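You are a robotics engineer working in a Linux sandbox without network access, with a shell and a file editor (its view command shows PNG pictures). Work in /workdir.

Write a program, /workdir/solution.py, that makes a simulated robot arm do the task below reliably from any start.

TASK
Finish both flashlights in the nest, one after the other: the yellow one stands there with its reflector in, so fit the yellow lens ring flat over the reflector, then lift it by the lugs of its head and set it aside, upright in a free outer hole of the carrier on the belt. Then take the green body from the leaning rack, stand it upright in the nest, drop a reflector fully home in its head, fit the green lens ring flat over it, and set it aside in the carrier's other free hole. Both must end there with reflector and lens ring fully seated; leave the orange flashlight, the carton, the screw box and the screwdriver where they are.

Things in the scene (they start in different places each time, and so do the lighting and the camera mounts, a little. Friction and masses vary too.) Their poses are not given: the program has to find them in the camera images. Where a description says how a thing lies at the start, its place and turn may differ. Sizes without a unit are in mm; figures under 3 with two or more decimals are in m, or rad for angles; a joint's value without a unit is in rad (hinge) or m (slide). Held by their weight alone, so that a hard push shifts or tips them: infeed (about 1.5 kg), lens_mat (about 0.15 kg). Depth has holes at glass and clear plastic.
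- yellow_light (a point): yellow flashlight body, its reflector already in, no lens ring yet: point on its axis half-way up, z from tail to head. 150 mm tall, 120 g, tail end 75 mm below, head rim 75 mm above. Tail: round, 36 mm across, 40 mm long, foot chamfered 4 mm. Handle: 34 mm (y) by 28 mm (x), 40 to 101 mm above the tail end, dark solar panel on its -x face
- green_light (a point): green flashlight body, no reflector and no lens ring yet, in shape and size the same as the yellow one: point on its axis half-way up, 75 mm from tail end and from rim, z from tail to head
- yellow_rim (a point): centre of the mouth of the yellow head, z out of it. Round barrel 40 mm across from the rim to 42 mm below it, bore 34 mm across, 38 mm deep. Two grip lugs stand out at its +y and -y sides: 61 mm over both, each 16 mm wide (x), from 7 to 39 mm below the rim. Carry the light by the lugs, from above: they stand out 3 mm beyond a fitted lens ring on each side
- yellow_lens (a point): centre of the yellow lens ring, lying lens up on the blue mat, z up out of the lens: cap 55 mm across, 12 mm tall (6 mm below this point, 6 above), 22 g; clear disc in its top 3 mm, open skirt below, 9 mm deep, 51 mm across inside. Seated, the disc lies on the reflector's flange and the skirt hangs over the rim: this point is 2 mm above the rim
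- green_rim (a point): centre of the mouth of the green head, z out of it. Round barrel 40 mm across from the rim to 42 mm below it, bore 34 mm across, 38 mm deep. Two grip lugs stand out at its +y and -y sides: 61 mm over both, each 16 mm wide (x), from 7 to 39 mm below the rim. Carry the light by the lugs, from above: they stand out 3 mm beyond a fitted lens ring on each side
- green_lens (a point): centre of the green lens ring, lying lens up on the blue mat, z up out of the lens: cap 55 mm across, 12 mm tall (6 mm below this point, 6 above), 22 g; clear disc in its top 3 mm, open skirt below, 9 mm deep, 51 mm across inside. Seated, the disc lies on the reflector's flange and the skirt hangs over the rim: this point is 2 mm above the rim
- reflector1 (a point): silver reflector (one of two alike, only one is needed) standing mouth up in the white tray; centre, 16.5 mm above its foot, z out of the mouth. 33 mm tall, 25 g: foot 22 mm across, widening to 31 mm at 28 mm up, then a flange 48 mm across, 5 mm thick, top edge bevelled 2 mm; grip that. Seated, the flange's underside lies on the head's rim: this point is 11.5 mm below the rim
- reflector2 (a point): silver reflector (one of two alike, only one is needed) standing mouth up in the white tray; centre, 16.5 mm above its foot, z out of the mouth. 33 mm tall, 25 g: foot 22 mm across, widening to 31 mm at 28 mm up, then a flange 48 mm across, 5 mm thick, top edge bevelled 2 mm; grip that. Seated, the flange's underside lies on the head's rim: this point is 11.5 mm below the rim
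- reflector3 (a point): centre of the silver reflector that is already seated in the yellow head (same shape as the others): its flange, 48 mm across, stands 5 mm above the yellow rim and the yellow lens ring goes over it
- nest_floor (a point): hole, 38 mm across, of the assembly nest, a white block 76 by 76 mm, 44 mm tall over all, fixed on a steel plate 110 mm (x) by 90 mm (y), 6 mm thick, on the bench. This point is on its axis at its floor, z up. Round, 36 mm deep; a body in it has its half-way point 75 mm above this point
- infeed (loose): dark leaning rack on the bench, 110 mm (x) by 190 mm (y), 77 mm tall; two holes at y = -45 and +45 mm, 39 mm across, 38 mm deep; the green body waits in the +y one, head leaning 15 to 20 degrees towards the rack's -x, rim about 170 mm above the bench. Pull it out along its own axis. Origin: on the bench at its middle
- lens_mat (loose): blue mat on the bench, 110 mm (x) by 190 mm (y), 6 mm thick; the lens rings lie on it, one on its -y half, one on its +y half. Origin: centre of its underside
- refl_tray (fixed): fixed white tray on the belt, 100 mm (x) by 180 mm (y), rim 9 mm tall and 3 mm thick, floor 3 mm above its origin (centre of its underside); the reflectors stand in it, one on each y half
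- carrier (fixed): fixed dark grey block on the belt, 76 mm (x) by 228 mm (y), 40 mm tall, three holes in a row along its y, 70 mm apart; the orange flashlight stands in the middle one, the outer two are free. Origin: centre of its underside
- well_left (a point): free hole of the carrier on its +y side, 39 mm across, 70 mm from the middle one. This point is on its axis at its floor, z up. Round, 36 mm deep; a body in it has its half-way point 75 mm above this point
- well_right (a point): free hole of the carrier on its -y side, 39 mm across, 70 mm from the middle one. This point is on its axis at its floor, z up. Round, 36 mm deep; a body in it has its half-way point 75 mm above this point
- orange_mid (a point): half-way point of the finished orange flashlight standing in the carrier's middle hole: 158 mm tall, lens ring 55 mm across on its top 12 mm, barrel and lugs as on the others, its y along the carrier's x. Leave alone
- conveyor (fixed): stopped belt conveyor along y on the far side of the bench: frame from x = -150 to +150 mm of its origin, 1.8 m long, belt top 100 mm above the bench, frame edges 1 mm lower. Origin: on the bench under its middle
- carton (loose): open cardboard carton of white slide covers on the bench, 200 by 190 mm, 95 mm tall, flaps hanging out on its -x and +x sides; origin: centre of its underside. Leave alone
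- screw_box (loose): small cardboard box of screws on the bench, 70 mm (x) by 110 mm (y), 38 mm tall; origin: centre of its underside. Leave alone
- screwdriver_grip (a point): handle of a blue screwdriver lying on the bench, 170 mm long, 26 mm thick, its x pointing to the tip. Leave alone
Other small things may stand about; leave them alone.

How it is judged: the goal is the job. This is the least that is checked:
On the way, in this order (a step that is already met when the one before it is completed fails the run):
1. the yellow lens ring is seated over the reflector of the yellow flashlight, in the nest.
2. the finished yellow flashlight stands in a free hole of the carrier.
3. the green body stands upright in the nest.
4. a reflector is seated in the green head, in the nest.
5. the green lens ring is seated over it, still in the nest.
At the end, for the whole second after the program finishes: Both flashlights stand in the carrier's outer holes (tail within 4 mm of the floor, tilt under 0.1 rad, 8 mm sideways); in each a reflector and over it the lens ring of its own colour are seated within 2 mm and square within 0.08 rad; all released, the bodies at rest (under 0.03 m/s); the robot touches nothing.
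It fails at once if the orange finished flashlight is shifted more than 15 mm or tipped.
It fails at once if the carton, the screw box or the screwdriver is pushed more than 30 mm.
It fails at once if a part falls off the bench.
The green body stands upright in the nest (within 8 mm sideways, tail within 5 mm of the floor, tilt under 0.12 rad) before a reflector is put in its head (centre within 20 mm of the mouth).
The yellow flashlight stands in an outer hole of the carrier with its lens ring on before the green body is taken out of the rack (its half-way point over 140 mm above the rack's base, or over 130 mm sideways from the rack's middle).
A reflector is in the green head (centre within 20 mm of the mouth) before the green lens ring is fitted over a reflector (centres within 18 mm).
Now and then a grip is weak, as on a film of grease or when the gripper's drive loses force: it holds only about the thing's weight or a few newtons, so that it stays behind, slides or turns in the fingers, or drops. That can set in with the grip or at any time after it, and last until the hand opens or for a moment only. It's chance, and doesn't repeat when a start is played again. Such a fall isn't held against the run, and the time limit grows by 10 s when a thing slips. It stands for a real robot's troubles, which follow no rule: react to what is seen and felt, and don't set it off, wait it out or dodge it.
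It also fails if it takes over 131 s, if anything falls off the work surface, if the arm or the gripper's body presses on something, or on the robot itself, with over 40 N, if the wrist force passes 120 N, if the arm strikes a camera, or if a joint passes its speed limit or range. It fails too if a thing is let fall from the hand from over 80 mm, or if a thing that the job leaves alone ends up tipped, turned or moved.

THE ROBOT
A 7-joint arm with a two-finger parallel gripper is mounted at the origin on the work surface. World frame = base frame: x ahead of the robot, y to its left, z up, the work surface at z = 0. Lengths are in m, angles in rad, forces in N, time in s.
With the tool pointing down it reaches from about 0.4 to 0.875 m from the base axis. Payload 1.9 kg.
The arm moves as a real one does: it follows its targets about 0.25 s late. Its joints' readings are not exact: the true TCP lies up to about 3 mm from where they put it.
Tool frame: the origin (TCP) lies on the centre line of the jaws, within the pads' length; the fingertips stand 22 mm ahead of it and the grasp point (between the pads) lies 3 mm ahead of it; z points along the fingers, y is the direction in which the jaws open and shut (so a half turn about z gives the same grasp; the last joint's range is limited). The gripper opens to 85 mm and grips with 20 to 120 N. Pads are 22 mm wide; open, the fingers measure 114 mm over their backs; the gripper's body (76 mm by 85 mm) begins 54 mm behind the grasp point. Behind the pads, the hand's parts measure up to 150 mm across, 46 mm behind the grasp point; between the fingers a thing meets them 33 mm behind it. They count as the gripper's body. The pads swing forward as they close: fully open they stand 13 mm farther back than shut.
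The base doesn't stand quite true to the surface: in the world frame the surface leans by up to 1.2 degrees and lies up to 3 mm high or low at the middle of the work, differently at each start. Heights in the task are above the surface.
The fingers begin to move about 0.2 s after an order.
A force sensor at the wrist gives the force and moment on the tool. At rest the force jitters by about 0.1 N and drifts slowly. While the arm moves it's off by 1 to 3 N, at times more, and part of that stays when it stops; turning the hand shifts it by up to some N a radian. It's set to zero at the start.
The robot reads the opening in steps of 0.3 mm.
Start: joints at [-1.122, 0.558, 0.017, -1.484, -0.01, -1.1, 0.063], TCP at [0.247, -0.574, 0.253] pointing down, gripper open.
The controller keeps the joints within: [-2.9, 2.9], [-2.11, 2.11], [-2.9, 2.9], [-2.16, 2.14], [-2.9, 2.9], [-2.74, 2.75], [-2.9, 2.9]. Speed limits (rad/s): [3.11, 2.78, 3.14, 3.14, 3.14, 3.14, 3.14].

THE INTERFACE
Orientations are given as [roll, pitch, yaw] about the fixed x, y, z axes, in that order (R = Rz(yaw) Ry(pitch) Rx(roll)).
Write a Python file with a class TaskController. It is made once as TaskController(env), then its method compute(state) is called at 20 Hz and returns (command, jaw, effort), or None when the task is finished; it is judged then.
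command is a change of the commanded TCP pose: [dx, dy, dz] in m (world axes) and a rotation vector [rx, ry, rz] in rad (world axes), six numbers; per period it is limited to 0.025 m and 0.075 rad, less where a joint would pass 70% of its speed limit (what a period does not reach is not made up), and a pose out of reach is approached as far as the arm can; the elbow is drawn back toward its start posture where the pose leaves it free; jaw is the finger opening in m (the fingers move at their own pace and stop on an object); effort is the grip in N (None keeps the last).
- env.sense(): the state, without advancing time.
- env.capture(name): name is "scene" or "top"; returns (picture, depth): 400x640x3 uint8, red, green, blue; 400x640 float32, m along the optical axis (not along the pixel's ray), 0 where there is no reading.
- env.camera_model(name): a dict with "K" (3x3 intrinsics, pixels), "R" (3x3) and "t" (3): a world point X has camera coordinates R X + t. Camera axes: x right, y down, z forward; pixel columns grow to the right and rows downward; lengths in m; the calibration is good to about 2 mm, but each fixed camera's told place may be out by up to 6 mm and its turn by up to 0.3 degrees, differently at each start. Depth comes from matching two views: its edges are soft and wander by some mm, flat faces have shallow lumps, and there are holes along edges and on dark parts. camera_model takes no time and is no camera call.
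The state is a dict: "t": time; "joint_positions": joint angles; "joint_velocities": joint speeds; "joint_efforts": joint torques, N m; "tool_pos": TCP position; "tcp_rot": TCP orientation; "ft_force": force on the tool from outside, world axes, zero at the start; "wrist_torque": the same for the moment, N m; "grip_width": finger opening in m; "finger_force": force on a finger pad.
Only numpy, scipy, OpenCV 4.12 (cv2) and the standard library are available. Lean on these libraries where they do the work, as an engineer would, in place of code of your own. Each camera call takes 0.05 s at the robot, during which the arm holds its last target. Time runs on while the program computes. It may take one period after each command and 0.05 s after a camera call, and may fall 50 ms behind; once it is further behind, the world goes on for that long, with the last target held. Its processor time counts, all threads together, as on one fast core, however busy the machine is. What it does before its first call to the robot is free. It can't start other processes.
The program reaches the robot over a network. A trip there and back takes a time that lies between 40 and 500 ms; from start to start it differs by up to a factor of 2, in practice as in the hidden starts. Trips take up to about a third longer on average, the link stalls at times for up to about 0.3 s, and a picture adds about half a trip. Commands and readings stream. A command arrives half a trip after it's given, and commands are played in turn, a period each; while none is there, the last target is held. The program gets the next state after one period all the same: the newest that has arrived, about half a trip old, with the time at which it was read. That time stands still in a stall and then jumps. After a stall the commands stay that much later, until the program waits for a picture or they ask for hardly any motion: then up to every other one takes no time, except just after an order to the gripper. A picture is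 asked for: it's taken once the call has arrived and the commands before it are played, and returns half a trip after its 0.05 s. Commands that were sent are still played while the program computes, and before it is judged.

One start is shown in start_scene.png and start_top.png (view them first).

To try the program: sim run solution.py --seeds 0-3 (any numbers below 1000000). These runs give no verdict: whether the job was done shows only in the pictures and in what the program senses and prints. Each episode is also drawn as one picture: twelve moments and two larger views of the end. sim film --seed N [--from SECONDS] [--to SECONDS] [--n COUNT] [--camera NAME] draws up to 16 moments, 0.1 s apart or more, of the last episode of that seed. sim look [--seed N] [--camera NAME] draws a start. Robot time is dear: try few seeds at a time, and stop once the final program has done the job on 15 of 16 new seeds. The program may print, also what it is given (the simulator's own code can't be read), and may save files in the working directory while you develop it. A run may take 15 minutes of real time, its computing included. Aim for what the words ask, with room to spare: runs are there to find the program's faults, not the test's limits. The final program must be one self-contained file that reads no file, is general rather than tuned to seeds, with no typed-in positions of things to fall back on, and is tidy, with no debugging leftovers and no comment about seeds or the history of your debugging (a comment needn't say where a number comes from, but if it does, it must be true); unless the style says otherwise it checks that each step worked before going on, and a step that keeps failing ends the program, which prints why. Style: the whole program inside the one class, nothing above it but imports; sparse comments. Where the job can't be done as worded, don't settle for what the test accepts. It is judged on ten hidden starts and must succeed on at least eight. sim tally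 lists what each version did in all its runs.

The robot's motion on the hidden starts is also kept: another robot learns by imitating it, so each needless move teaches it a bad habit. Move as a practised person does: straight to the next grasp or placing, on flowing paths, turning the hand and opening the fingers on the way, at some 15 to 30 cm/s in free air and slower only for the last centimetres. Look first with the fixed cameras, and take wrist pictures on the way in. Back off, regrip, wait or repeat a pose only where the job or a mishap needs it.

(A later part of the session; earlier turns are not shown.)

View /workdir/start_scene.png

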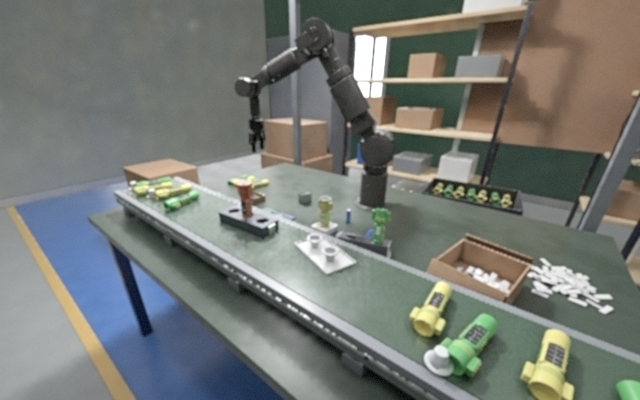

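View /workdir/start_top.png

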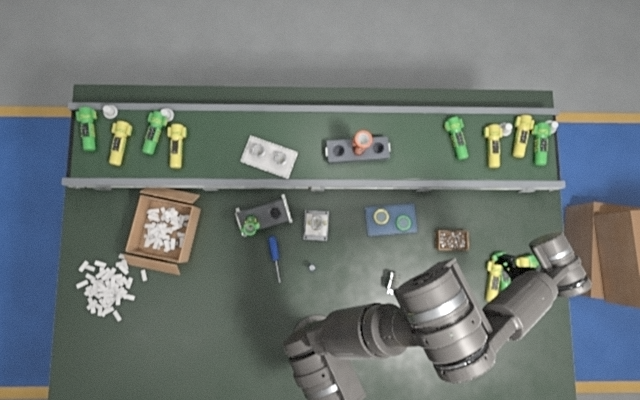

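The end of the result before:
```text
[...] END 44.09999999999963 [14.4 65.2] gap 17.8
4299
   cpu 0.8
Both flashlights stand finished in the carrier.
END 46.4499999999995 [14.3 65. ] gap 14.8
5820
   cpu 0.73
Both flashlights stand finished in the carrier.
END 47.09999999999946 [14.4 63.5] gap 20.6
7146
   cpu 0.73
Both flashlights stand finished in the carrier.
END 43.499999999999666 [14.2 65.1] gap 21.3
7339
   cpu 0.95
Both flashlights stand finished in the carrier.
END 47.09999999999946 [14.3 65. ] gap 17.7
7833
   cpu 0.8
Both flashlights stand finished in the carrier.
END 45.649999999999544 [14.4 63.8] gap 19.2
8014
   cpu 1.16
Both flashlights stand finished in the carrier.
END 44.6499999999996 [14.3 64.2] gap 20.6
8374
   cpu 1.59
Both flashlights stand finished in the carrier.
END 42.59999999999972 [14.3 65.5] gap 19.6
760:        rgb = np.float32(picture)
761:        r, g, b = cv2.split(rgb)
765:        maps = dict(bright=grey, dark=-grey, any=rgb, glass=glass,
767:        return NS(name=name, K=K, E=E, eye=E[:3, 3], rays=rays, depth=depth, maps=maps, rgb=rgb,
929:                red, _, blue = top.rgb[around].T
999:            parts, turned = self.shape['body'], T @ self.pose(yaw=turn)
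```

```bash
cd /workdir && sim run solution.py --seeds 20-23 2>&1 | tee /tmp/fin_20.txt; sim tally | tail -2
```

```text
seed 20: ran (60.68 s, 0.43 s of it while the program computed)
  peaks (forces smoothed over 0.04 s; joint_speed as a share of its limit): {'wrist_N': 31.2, 'joint_speed': 0.54}
  printed:
    Both flashlights stand finished in the carrier.
seed 21: ran (62.83 s, 0.45 s of it while the program computed)
  peaks (forces smoothed over 0.04 s; joint_speed as a share of its limit): {'wrist_N': 37.46, 'joint_speed': 0.35}
  printed:
    Both flashlights stand finished in the carrier.
seed 22: ran (62.48 s, 0.48 s of it while the program computed)
  peaks (forces smoothed over 0.04 s; joint_speed as a share of its limit): {'wrist_N': 38.21, 'joint_speed': 0.45}
  printed:
    The grip on the green feels weak: gripping again.
    Both flashlights stand finished in the carrier.
seed 23: ran (23.81 s, 0.92 s of it while the program computed)
  peaks (forces smoothed over 0.04 s; joint_speed as a share of its limit): {'wrist_N': 21.1, 'joint_speed': 0.65}
  printed:
    fit the yellow lens ring: the yellow ring was not between the fingers
    fit the yellow lens ring: "yellow ring" is not in sight in a pose that can be gripped
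    Stopped: "yellow ring" is not in sight in a pose that can be gripped
seed 20 drawn, picture: /workdir/pics/film_30_20.png
seed 21 drawn, picture: /workdir/pics/film_30_21.png
seed 22 drawn, picture: /workdir/pics/film_30_22.png
seed 23 drawn, picture: /workdir/pics/film_30_23.png
4 run
version 8, dev/rec.py: 3 runs, on seeds 6-7,11; peak wrist force 66 N, highest fall 100 mm, largest shift of a thing to be left alone 5 mm
version 9, solution.py as it stands: 4 runs, on seeds 20-23; peak wrist force 38 N, highest fall 2 mm, largest shift of a thing to be left alone 2 mm
```

View /workdir/pics/film_30_23.png

```bash
cd /workdir && sim film --seed 23 --from 3 --to 9 --n 12; sim look --seed 23 --camera top
```

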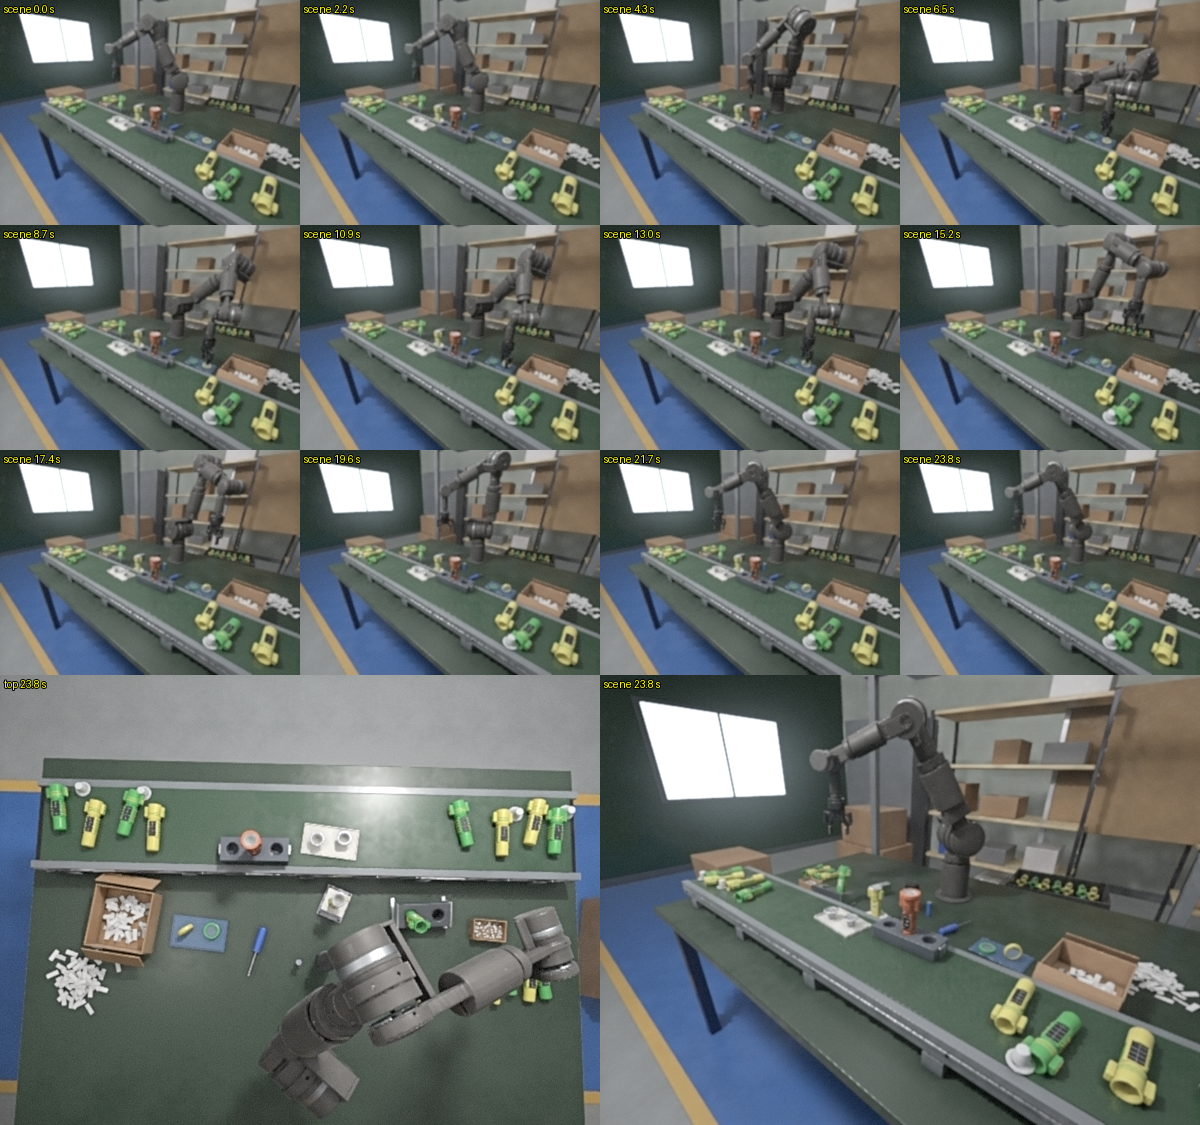

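```text
picture: /workdir/pics/part_1_23.png
picture: /workdir/pics/look_3.png
```

```bash
cd /workdir && sim film --seed 23 --from 8.5 --to 14 --n 12; cat dev/src.py dev/tail.py > dev/rec.py; cat >> dev/rec.py <<'E'
_R=TaskController
class TaskController(_R):
    def inspect(s):
        raise s.DeadEnd('dev stop'); yield
    def place(s,*a):
        raise s.DeadEnd('dev stop at place'); yield
E
sim run dev/rec.py --seeds 23
```

```text
picture: /workdir/pics/part_2_23.png
seed 23: ran (13.53 s, 0.4 s of it while the program computed)
  peaks (forces smoothed over 0.04 s; joint_speed as a share of its limit): {'wrist_N': 18.45, 'joint_speed': 0.65}
  printed:
    0.0 green [ 389.4 -354.   169.8] 19.17 [58 14 34 50 82]
    0.0 survey {'yellow': ([ 468.1, -103.2,    8. ]), 'reflector 1': ([ 666.3, -120.6,  103. ]), 'reflector 2': ([662. , -35.1, 103. ]), 'yellow ring': ([358.7, 404.7,   6. ]), 'green ring': ([365. , 316.6,   6. ]), 'green': ([ 438.3, -347.4,   28.1])} 2.0
    0.0 route 8 5.32 1.03
    9.2 hand [1.  1.3 5.5] was [0. 0. 3.] [92 57]
    11.2 hand [0.6 0.8 3.7] was [0.9 1.3 4.9] [89 53]
    11.2 contents scene yellow 1.0 201.0 0.35
    fit the yellow lens ring: the yellow ring was not between the fingers
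    Stopped: dev stop
    key 8764
seed 23 drawn, picture: /workdir/pics/film_31_23.png
1 run
```

View /workdir/pics/part_2_23.png

```bash
cd /workdir && cat dev/dump.py; python3 dev/dump.py 8764 8.3 13.6
```

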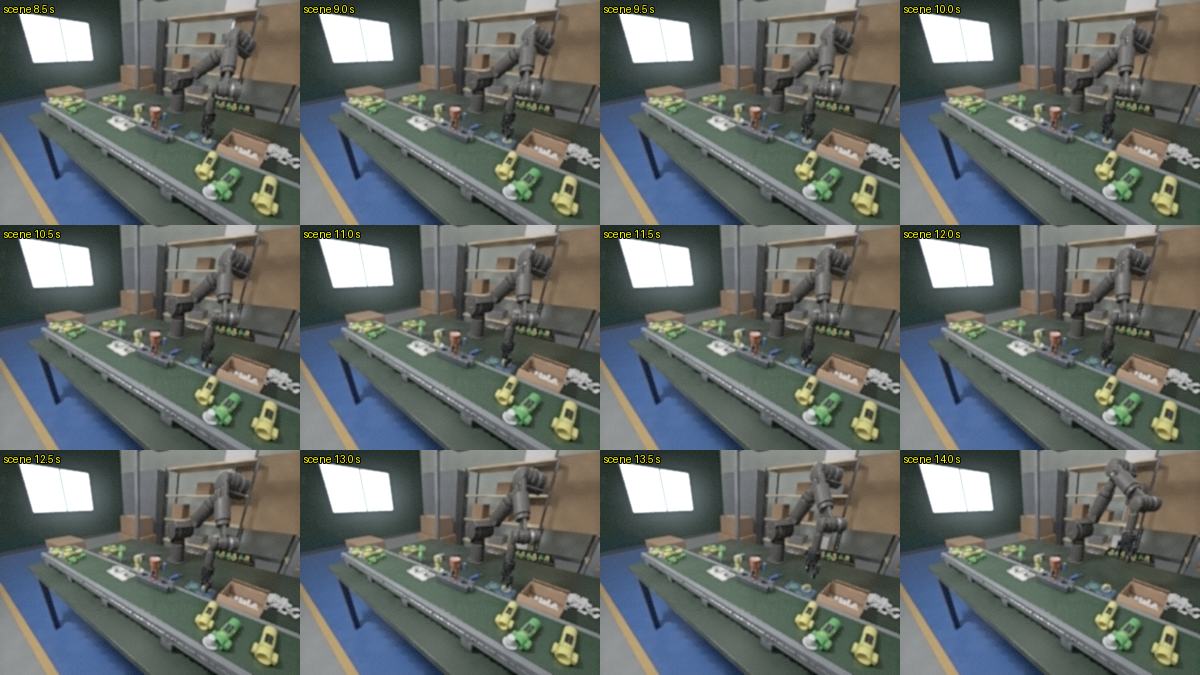

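```text
import pickle,sys,numpy as np
np.set_printoptions(precision=1,suppress=True,linewidth=200)
D=pickle.load(open(f'/workdir/data/run_{sys.argv[1]}.pkl','rb'))
for st,c,j,h in D['log'][::int(sys.argv[4]) if len(sys.argv)>4 else 1]:
    if float(sys.argv[2])<st['t']<float(sys.argv[3]):print('%.2f'%st['t'],c[:3,3]*1e3,st['tool_pos']*1e3,'F',st['ft_force'],'M',st['wrist_torque']*100,'w %.1f %.0f'%(st['grip_width']*1e3,j*1e3),'ff %.1f'%st['finger_force'])
8.32 [355.6 408.1  47.8] [359.4 388.7  54.9] F [-0.1  0.4  0.1] M [ 0.9 -0.6  1.2] w 69.1 69 ff 0.0
9.23 [355.6 408.1  46.9] [359.4 388.9  55.1] F [-0.1  0.4  0. ] M [-0.  -1.3  1.3] w 69.1 69 ff 0.0
9.28 [355.5 408.   45. ] [359.5 388.9  55. ] F [-0.   0.4  0. ] M [-0.  -1.   1.8] w 69.1 69 ff 0.0
9.33 [355.4 407.8  42.3] [359.5 388.8  54.9] F [-0.   0.3  0. ] M [-0.4 -0.8  0.6] w 69.1 69 ff 0.0
9.38 [355.4 407.6  39.3] [359.4 388.8  54.9] F [-0.1  0.4  0. ] M [ 0.9 -0.6  1.4] w 69.1 69 ff 0.0
9.43 [355.3 407.4  36.4] [359.4 388.8  54.8] F [-0.1  0.3  0. ] M [-0.  -0.8  1.1] w 69.1 69 ff 0.0
9.47 [355.2 407.3  33.4] [359.4 388.8  54.8] F [-0.1  0.4  0. ] M [-0.3 -1.1  1.9] w 69.1 69 ff 0.0
9.53 [355.1 407.1  30.4] [359.4 388.9  54.8] F [-0.2  0.4  0.1] M [ 0.5 -1.2  1.1] w 69.1 69 ff 0.0
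9.58 [355.1 406.9  27.4] [359.4 388.9  54.8] F [-0.2  0.3  0.1] M [ 0.6 -1.1  1.1] w 69.1 69 ff 0.0
9.63 [355.  406.8  24.7] [359.4 388.9  54.9] F [-0.1  0.4  0. ] M [ 0.3 -0.6  1.2] w 69.1 69 ff 0.0
9.68 [354.9 406.6  22.8] [359.4 388.9  54.9] F [-0.2  0.3 -0.1] M [-0.2 -1.   1.3] w 69.1 69 ff 0.0
9.75 [354.9 406.6  21.7] [359.5 388.8  54.8] F [-0.   0.4  0.2] M [ 0.3 -0.7  1.8] w 69.1 69 ff 0.0
9.80 [354.9 406.5  21.2] [359.6 388.8  54.5] F [-0.   0.2  0.2] M [ 0.3 -1.9  1.5] w 69.1 69 ff 0.0
9.85 [354.9 406.5  21.1] [359.5 388.8  53.9] F [-0.1  0.3  0.1] M [ 0.1 -1.4  1.4] w 69.1 69 ff 0.0
9.88 [354.9 406.5  21.1] [359.5 388.8  53.3] F [-0.2  0.3  0.2] M [ 0.  -1.2  1.4] w 69.1 69 ff 0.0
9.93 [354.9 406.5  21.1] [359.5 388.9  52.1] F [-0.3  0.4  0.3] M [ 0.7 -1.1 -0. ] w 69.1 69 ff 0.0
9.98 [354.9 406.5  21.1] [359.4 388.8  50.4] F [-0.4  0.5  0. ] M [-0.3 -1.5  1. ] w 69.1 69 ff 0.0
10.03 [354.9 406.5  21.1] [359.4 388.7  48.3] F [-0.1  0.3  0.1] M [-0.4 -0.6  1.5] w 69.1 69 ff 0.0
10.10 [354.9 406.5  21.1] [359.3 388.6  45.3] F [0.4 0.3 0.1] M [ 0.3 -1.2  1.9] w 69.1 45 ff 0.0
10.15 [354.9 406.5  21.1] [359.4 388.6  43.1] F [-0.   0.6 -0. ] M [-0.7 -1.1  0.6] w 69.1 45 ff 0.0
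10.20 [354.9 406.5  21.1] [359.4 388.6  40.9] F [0.  0.3 0.3] M [-0.4 -2.2  1.4] w 69.1 45 ff 0.0
10.25 [354.9 406.5  21.1] [359.4 388.6  38.7] F [0.4 0.3 0.3] M [-0.3 -1.3  1.3] w 69.1 45 ff 0.0
10.29 [354.9 406.5  21.1] [359.4 388.6  37. ] F [-0.  0. -0.] M [-0.6 -1.   0.2] w 69.1 45 ff 0.0
10.34 [354.9 406.5  21.1] [359.4 388.4  35.1] F [-0.   0.3 -0.4] M [-0.1 -1.2  1.1] w 69.1 45 ff 0.0
10.39 [354.9 406.5  21.1] [359.3 388.2  33.4] F [ 0.1  0.5 -0.1] M [ 0.1 -0.9  2.2] w 69.1 45 ff 0.0
10.45 [354.9 406.5  21.7] [359.1 387.9  31.7] F [-0.2  0.7  0.1] M [-0.1 -1.   1.7] w 69.1 45 ff 0.0
10.50 [354.9 406.5  21.7] [359.  387.5  30.3] F [-0.1  0.5  0.1] M [ 0.5 -1.2  0.8] w 69.1 45 ff 0.0
11.28 [354.9 406.5  21.7] [358.7 387.2  28.4] F [-0.1  0.2  0.1] M [ 0.1 -0.9  0.4] w 44.9 45 ff 0.0
11.32 [354.9 406.5  21.7] [358.7 387.2  28.5] F [-0.4  0.2  0.1] M [ 0.1 -1.5  1.3] w 44.9 45 ff 0.0
11.38 [354.9 406.5  21.7] [358.7 387.2  28.5] F [-0.1  0.3  0. ] M [-0.3 -0.4  1.7] w 44.9 69 ff 0.0
11.43 [354.9 406.5  21.7] [358.7 387.2  28.5] F [-0.1  0.3  0. ] M [-0.8 -0.8  1.2] w 44.9 69 ff 0.0
11.48 [354.9 406.5  21.7] [358.7 387.2  28.4] F [-0.2  0.4 -0. ] M [ 0.5 -0.8  0.8] w 44.9 69 ff 0.0
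11.53 [354.9 406.5  21.7] [358.7 387.3  28.4] F [-0.1  0.3  0.1] M [-0.  -1.   1.5] w 44.9 69 ff 0.0
11.61 [354.9 406.5  21.7] [358.7 387.3  28.5] F [-0.2  0.2  0.1] M [ 0.1 -1.5  1.3] w 44.9 69 ff 0.0
11.66 [354.9 406.5  21.7] [358.7 387.3  28.5] F [-0.1  0.4  0. ] M [ 0.5 -1.3  0.9] w 44.9 69 ff 0.0
11.71 [354.9 406.5  21.7] [358.7 387.3  28.5] F [-0.1  0.3  0.1] M [ 0.  -1.2  1.6] w 44.9 69 ff 0.0
11.72 [354.9 406.5  21.7] [358.7 387.3  28.5] F [-0.2  0.3  0.1] M [ 0.  -0.7  1. ] w 44.9 69 ff 0.0
11.78 [354.9 406.5  21.7] [358.8 387.3  28.6] F [-0.2  0.2  0.2] M [-0.  -0.6  0.4] w 44.9 69 ff 0.0
```

```bash
cd /workdir && python3 - <<'E'
import pickle,numpy as np,glob
from scipy.spatial.transform import Rotation as R
np.set_printoptions(precision=2,suppress=True,linewidth=220)
D=pickle.load(open('data/run_8764.pkl','rb'))
for st,c,j,h in D['log'][:125:3]:
    print('%.2f'%st['t'],(c[:3,3]*1e3).astype(int),'r %.0f'%(np.hypot(*c[:2,3])*1e3),(st['tool_pos']*1e3).astype(int),'q',st['joint_positions'],'v',st['joint_velocities'])
lim=np.array([3.11,2.78,3.14,3.14,3.14,3.14,3.14])
for f in sorted(glob.glob('data/run_*')):
    L=pickle.load(open(f,'rb'))['log']; V=np.array([abs(l[0]['joint_velocities']) for l in L])/lim; k=V.max(1).argmax(); Q=np.array([l[0]['joint_positions'] for l in L])
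    print(f[-8:-4],V.max(0),'at',(L[k][0]['tool_pos']*1e3).astype(int),'qmin',Q.min(0),'qmax',Q.max(0))
E
ls dev
```

```text
0.00 [ 246 -573  252] r 625 [ 246 -573  252] q [-1.12  0.56  0.02 -1.48 -0.01 -1.1   0.06] v [-0. -0.  0.  0.  0. -0. -0.]
1.71 [ 246 -567  251] r 619 [ 246 -573  252] q [-1.12  0.56  0.02 -1.48 -0.01 -1.1   0.06] v [-0.  0.  0.  0.  0. -0. -0.]
1.89 [ 247 -549  249] r 603 [ 246 -573  252] q [-1.12  0.56  0.02 -1.48 -0.01 -1.1   0.06] v [ 0.  0.  0. -0. -0.  0.  0.]
2.03 [ 249 -518  245] r 576 [ 246 -573  252] q [-1.12  0.56  0.02 -1.48 -0.01 -1.1   0.06] v [-0. -0.  0. -0.  0.  0.  0.]
2.18 [ 251 -478  240] r 541 [ 246 -573  252] q [-1.12  0.56  0.02 -1.48 -0.01 -1.1   0.06] v [-0.  0. -0.  0.  0. -0. -0.]
2.33 [ 253 -436  235] r 505 [ 246 -573  252] q [-1.12  0.56  0.02 -1.49 -0.01 -1.1   0.06] v [ 0.03 -0.04  0.   -0.11 -0.    0.07  0.05]
2.48 [ 255 -395  229] r 471 [ 247 -563  250] q [-1.11  0.54  0.01 -1.52 -0.01 -1.08  0.07] v [ 0.11 -0.14 -0.06 -0.27 -0.    0.14  0.06]
2.56 [ 257 -353  224] r 437 [ 247 -553  249] q [-1.1   0.53  0.01 -1.54 -0.01 -1.07  0.08] v [ 0.16 -0.19 -0.07 -0.37  0.05  0.19  0.08]
2.69 [ 259 -311  219] r 406 [ 249 -531  247] q [-1.07  0.5  -0.   -1.6  -0.   -1.04  0.09] v [ 0.24 -0.26 -0.08 -0.52  0.04  0.26  0.14]
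2.92 [ 262 -270  214] r 376 [ 252 -479  241] q [-1.01  0.44 -0.02 -1.73  0.01 -0.97  0.13] v [ 0.32 -0.29 -0.08 -0.59  0.04  0.29  0.19]
3.05 [ 264 -228  209] r 349 [ 254 -447  238] q [-0.96  0.4  -0.03 -1.81  0.01 -0.94  0.15] v [ 0.37 -0.31 -0.07 -0.61  0.03  0.3   0.23]
3.21 [ 266 -186  203] r 325 [ 257 -404  232] q [-0.9   0.35 -0.04 -1.9   0.01 -0.89  0.2 ] v [ 0.42 -0.31 -0.06 -0.59  0.01  0.29  0.28]
3.38 [ 268 -145  198] r 305 [ 260 -356  227] q [-0.82  0.3  -0.05 -2.    0.02 -0.84  0.25] v [ 0.5  -0.29 -0.06 -0.55  0.01  0.27  0.33]
3.50 [ 270 -103  193] r 290 [ 262 -323  223] q [-0.75  0.26 -0.07 -2.06  0.02 -0.81  0.29] v [ 0.75 -0.23 -0.28 -0.47  0.1   0.24  0.28]
3.65 [272 -61 187] r 280 [ 265 -281  217] q [-0.58  0.25 -0.17 -2.12  0.06 -0.78  0.31] v [ 1.52  0.01 -1.13 -0.24  0.44  0.19  0.  ]
3.83 [275 -20 182] r 276 [ 266 -230  211] q [-0.25  0.28 -0.44 -2.14  0.18 -0.75  0.28] v [ 2.    0.36 -1.65 -0.07  0.92  0.06 -0.36]
3.95 [278  21 176] r 279 [ 267 -197  204] q [-0.01  0.33 -0.64 -2.15  0.31 -0.75  0.22] v [ 2.    0.62 -1.73 -0.04  1.26 -0.   -0.66]
4.08 [281  62 170] r 288 [ 265 -163  197] q [ 0.22  0.43 -0.85 -2.15  0.49 -0.78  0.11] v [ 1.76  0.95 -1.71 -0.02  1.59 -0.42 -1.01]
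4.23 [284 104 164] r 303 [ 258 -120  191] q [ 0.46  0.63 -1.12 -2.15  0.76 -0.9  -0.09] v [ 1.08  1.52 -1.68 -0.01  1.71 -1.15 -1.38]
4.38 [288 145 158] r 323 [255 -89 189] q [ 0.57  0.87 -1.35 -2.15  0.98 -1.1  -0.27] v [ 0.64  1.54 -1.29 -0.    1.17 -1.21 -0.8 ]
4.55 [292 186 151] r 347 [269 -52 186] q [ 0.69  1.05 -1.49 -2.15  1.11 -1.24 -0.32] v [ 0.8   0.57 -0.43 -0.    0.48 -0.49  0.1 ]
4.72 [296 227 143] r 374 [280  -7 183] q [ 0.83  1.1  -1.53 -2.15  1.17 -1.29 -0.25] v [ 0.88  0.19 -0.07 -0.    0.22 -0.15  0.6 ]
4.85 [302 268 135] r 405 [282  30 179] q [ 0.95  1.12 -1.53 -2.15  1.19 -1.31 -0.16] v [ 0.84  0.16  0.   -0.    0.17 -0.11  0.71]
5.01 [310 309 125] r 438 [285  72 174] q [ 1.08  1.15 -1.53 -2.14  1.22 -1.32 -0.04] v [ 0.75  0.19 -0.    0.17  0.16 -0.12  0.73]
5.18 [322 347 111] r 474 [291 118 168] q [ 1.2   1.19 -1.53 -2.1   1.25 -1.35  0.09] v [ 0.63  0.22  0.06  0.26  0.15 -0.11  0.74]
5.32 [338 376  94] r 506 [295 155 162] q [ 1.27  1.22 -1.52 -2.06  1.27 -1.36  0.19] v [ 0.54  0.21  0.06  0.32  0.16 -0.14  0.71]
5.47 [349 397  77] r 530 [301 195 155] q [ 1.35  1.25 -1.51 -2.01  1.29 -1.38  0.3 ] v [ 0.43  0.2   0.09  0.39  0.14 -0.09  0.71]
5.58 [355 407  60] r 541 [306 226 149] q [ 1.39  1.27 -1.49 -1.96  1.31 -1.39  0.39] v [ 0.36  0.12  0.18  0.44  0.08 -0.    0.73]
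5.75 [355 408  50] r 541 [313 271 138] q [ 1.44  1.27 -1.45 -1.88  1.31 -1.37  0.51] v [ 0.22  0.    0.35  0.49 -0.    0.2   0.73]
5.88 [355 408  48] r 541 [324 306 124] q [ 1.46  1.27 -1.4  -1.82  1.31 -1.34  0.61] v [ 0.06 -0.02  0.45  0.5   0.    0.29  0.64]
6.03 [355 408  48] r 541 [336 338 108] q [ 1.46  1.27 -1.33 -1.74  1.29 -1.29  0.7 ] v [-0.   -0.06  0.48  0.43 -0.15  0.34  0.52]
6.22 [355 408  48] r 541 [348 369  87] q [ 1.45  1.25 -1.23 -1.68  1.26 -1.23  0.78] v [-0.09 -0.09  0.48  0.24 -0.18  0.37  0.33]
6.33 [355 408  48] r 541 [352 377  76] q [ 1.44  1.24 -1.19 -1.66  1.24 -1.19  0.81] v [-0.09 -0.12  0.45  0.11 -0.19  0.38  0.23]
6.51 [355 408  48] r 541 [354 383  62] q [ 1.43  1.21 -1.11 -1.65  1.2  -1.12  0.85] v [-0.08 -0.18  0.38  0.   -0.24  0.34  0.16]
6.67 [355 408  48] r 541 [356 386  57] q [ 1.41  1.18 -1.05 -1.65  1.16 -1.07  0.87] v [-0.08 -0.21  0.33  0.   -0.26  0.28  0.16]
6.81 [355 408  48] r 541 [357 388  57] q [ 1.4   1.15 -1.01 -1.65  1.13 -1.03  0.89] v [-0.08 -0.21  0.31  0.   -0.27  0.26  0.16]
6.96 [355 408  48] r 541 [358 391  56] q [ 1.39  1.12 -0.96 -1.65  1.08 -1.    0.92] v [-0.1  -0.2   0.32 -0.   -0.31  0.24  0.16]
7.06 [355 408  48] r 541 [358 390  56] q [ 1.38  1.1  -0.93 -1.66  1.05 -0.97  0.94] v [-0.11 -0.19  0.31 -0.05 -0.29  0.22  0.16]
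7.28 [355 408  48] r 541 [359 388  55] q [ 1.36  1.06 -0.87 -1.67  0.99 -0.93  0.97] v [-0.1  -0.17  0.27 -0.04 -0.27  0.19  0.17]
7.42 [355 408  48] r 541 [359 388  54] q [ 1.34  1.04 -0.83 -1.67  0.95 -0.9   1.  ] v [-0.09 -0.15  0.25 -0.04 -0.24  0.17  0.15]
7.58 [355 408  48] r 541 [359 389  55] q [ 1.33  1.02 -0.8  -1.68  0.93 -0.88  1.02] v [-0.05 -0.07  0.12 -0.02 -0.14  0.1   0.1 ]
7.74 [355 408  48] r 541 [359 388  54] q [ 1.32  1.01 -0.78 -1.68  0.9  -0.87  1.03] v [-0.07 -0.11  0.19 -0.04 -0.19  0.12  0.13]
0784 [0.29 0.17 0.12 0.25 0.07 0.27 0.44] at [531   3 298] qmin [-1.12  0.17 -0.45 -2.14 -0.15 -1.33 -1.13] qmax [ 0.94  0.78  0.27 -1.19  0.37 -0.53  1.77]
2034 [0.4  0.16 0.15 0.25 0.15 0.16 0.56] at [446 102 266] qmin [-1.12  0.18 -0.43 -2.13 -0.18 -1.32 -1.96] qmax [ 1.34  0.82  0.15 -1.19  0.23 -0.37  1.06]
2575 [0.21 0.19 0.1  0.24 0.08 0.19 0.5 ] at [453 -39 248] qmin [-1.12  0.1  -0.37 -2.12 -0.13 -1.32 -1.66] qmax [ 0.71  0.78  0.25 -1.17  0.33 -0.39  1.66]
2716 [0.28 0.18 0.27 0.24 0.13 0.25 0.48] at [ 394 -206  182] qmin [-1.12  0.25 -0.46 -2.14 -0.41 -1.34 -1.57] qmax [ 1.01  0.79  0.22 -1.19  0.27 -0.32  2.47]
2843 [0.34 0.16 0.18 0.23 0.11 0.21 0.59] at [450 335 278] qmin [-1.12  0.27 -0.47 -2.02 -0.2  -1.33 -1.79] qmax [ 1.4   0.82  0.24 -1.21  0.17 -0.42  0.98]
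2863 [0.48 0.15 0.26 0.26 0.11 0.19 0.52] at [ 486 -126  286] qmin [-1.12  0.13 -0.45 -2.15 -0.07 -1.29 -0.6 ] qmax [ 1.01  0.78  0.12 -1.22  0.42 -0.39  1.77]
3124 [0.39 0.16 0.27 0.23 0.14 0.17 0.41] at [553 -53 298] qmin [-1.12  0.23 -0.47 -2.15 -0.37 -1.29 -0.86] qmax [ 1.2   0.77  0.06 -1.19  0.17 -0.38  1.65]
4299 [0.24 0.16 0.08 0.26 0.05 0.18 0.39] at [526 127 291] qmin [-1.12  0.17 -0.19 -2.13 -0.07 -1.29 -0.16] qmax [ 0.9   0.78  0.11 -1.21  0.22 -0.48  1.98]
5820 [0.49 0.17 0.3  0.23 0.17 0.21 0.48] at [ 332 -159  229] qmin [-1.12  0.19 -0.58 -2.15 -0.01 -1.29 -0.64] qmax [ 0.89  0.77  0.04 -1.24  0.64 -0.43  1.96]
7146 [0.51 0.17 0.32 0.28 0.16 0.26 0.44] at [ 335 -136  229] qmin [-1.12  0.18 -0.61 -2.15 -0.04 -1.37  0.02] qmax [ 1.06  0.78  0.08 -1.07  0.57 -0.49  1.74]
7339 [0.33 0.15 0.12 0.23 0.23 0.17 0.38] at [ 372 -236  222] qmin [-1.12  0.15 -0.35 -2.14 -0.14 -1.28 -1.69] qmax [ 0.72  0.83  0.18 -1.22  0.67 -0.44  0.44]
7833 [0.21 0.17 0.11 0.24 0.12 0.18 0.3 ] at [ 377 -119  262] qmin [-1.12  0.16 -0.38 -2.1  -0.14 -1.28  0.06] qmax [ 0.74  0.77  0.07 -1.27  0.28 -0.47  2.64]
8014 [0.3  0.17 0.14 0.28 0.2  0.21 0.44] at [453 -27 178] qmin [-1.12  0.16 -0.53 -2.14 -0.54 -1.35 -0.48] qmax [ 1.28  0.79  0.21 -1.09  0.34 -0.31  1.94]
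8374 [0.26 0.17 0.1  0.27 0.17 0.2  0.47] at [474 143 284] qmin [-1.12  0.24 -0.19 -2.12 -0.57 -1.36 -1.14] qmax [ 1.13  0.78  0.24 -1.08  0.12 -0.34  2.18]
8764 [0.65 0.61 0.55 0.19 0.56 0.44 0.44] at [ 266 -211  207] qmin [-1.12  0.25 -1.53 -2.15 -0.01 -1.39 -0.32] qmax [ 1.46  1.27  0.02 -1.48  1.31 -0.59  1.38]
a1.py
a10.py
a11.py
a12.py
a13.py
a2.py
a3.py
a4.py
a5.py
a6.py
a7.py
a8.py
a9.py
cap.py
dump.py
ed.py
ex1.py
ex2.py
fake.py
fin.py
go.sh
inject.py
kin.py
paths.py
plot.py
rec.py
short.sh
shots.py
src.py
strip.py
tail.py
trk.py
util.py
view.py
vis.py
```

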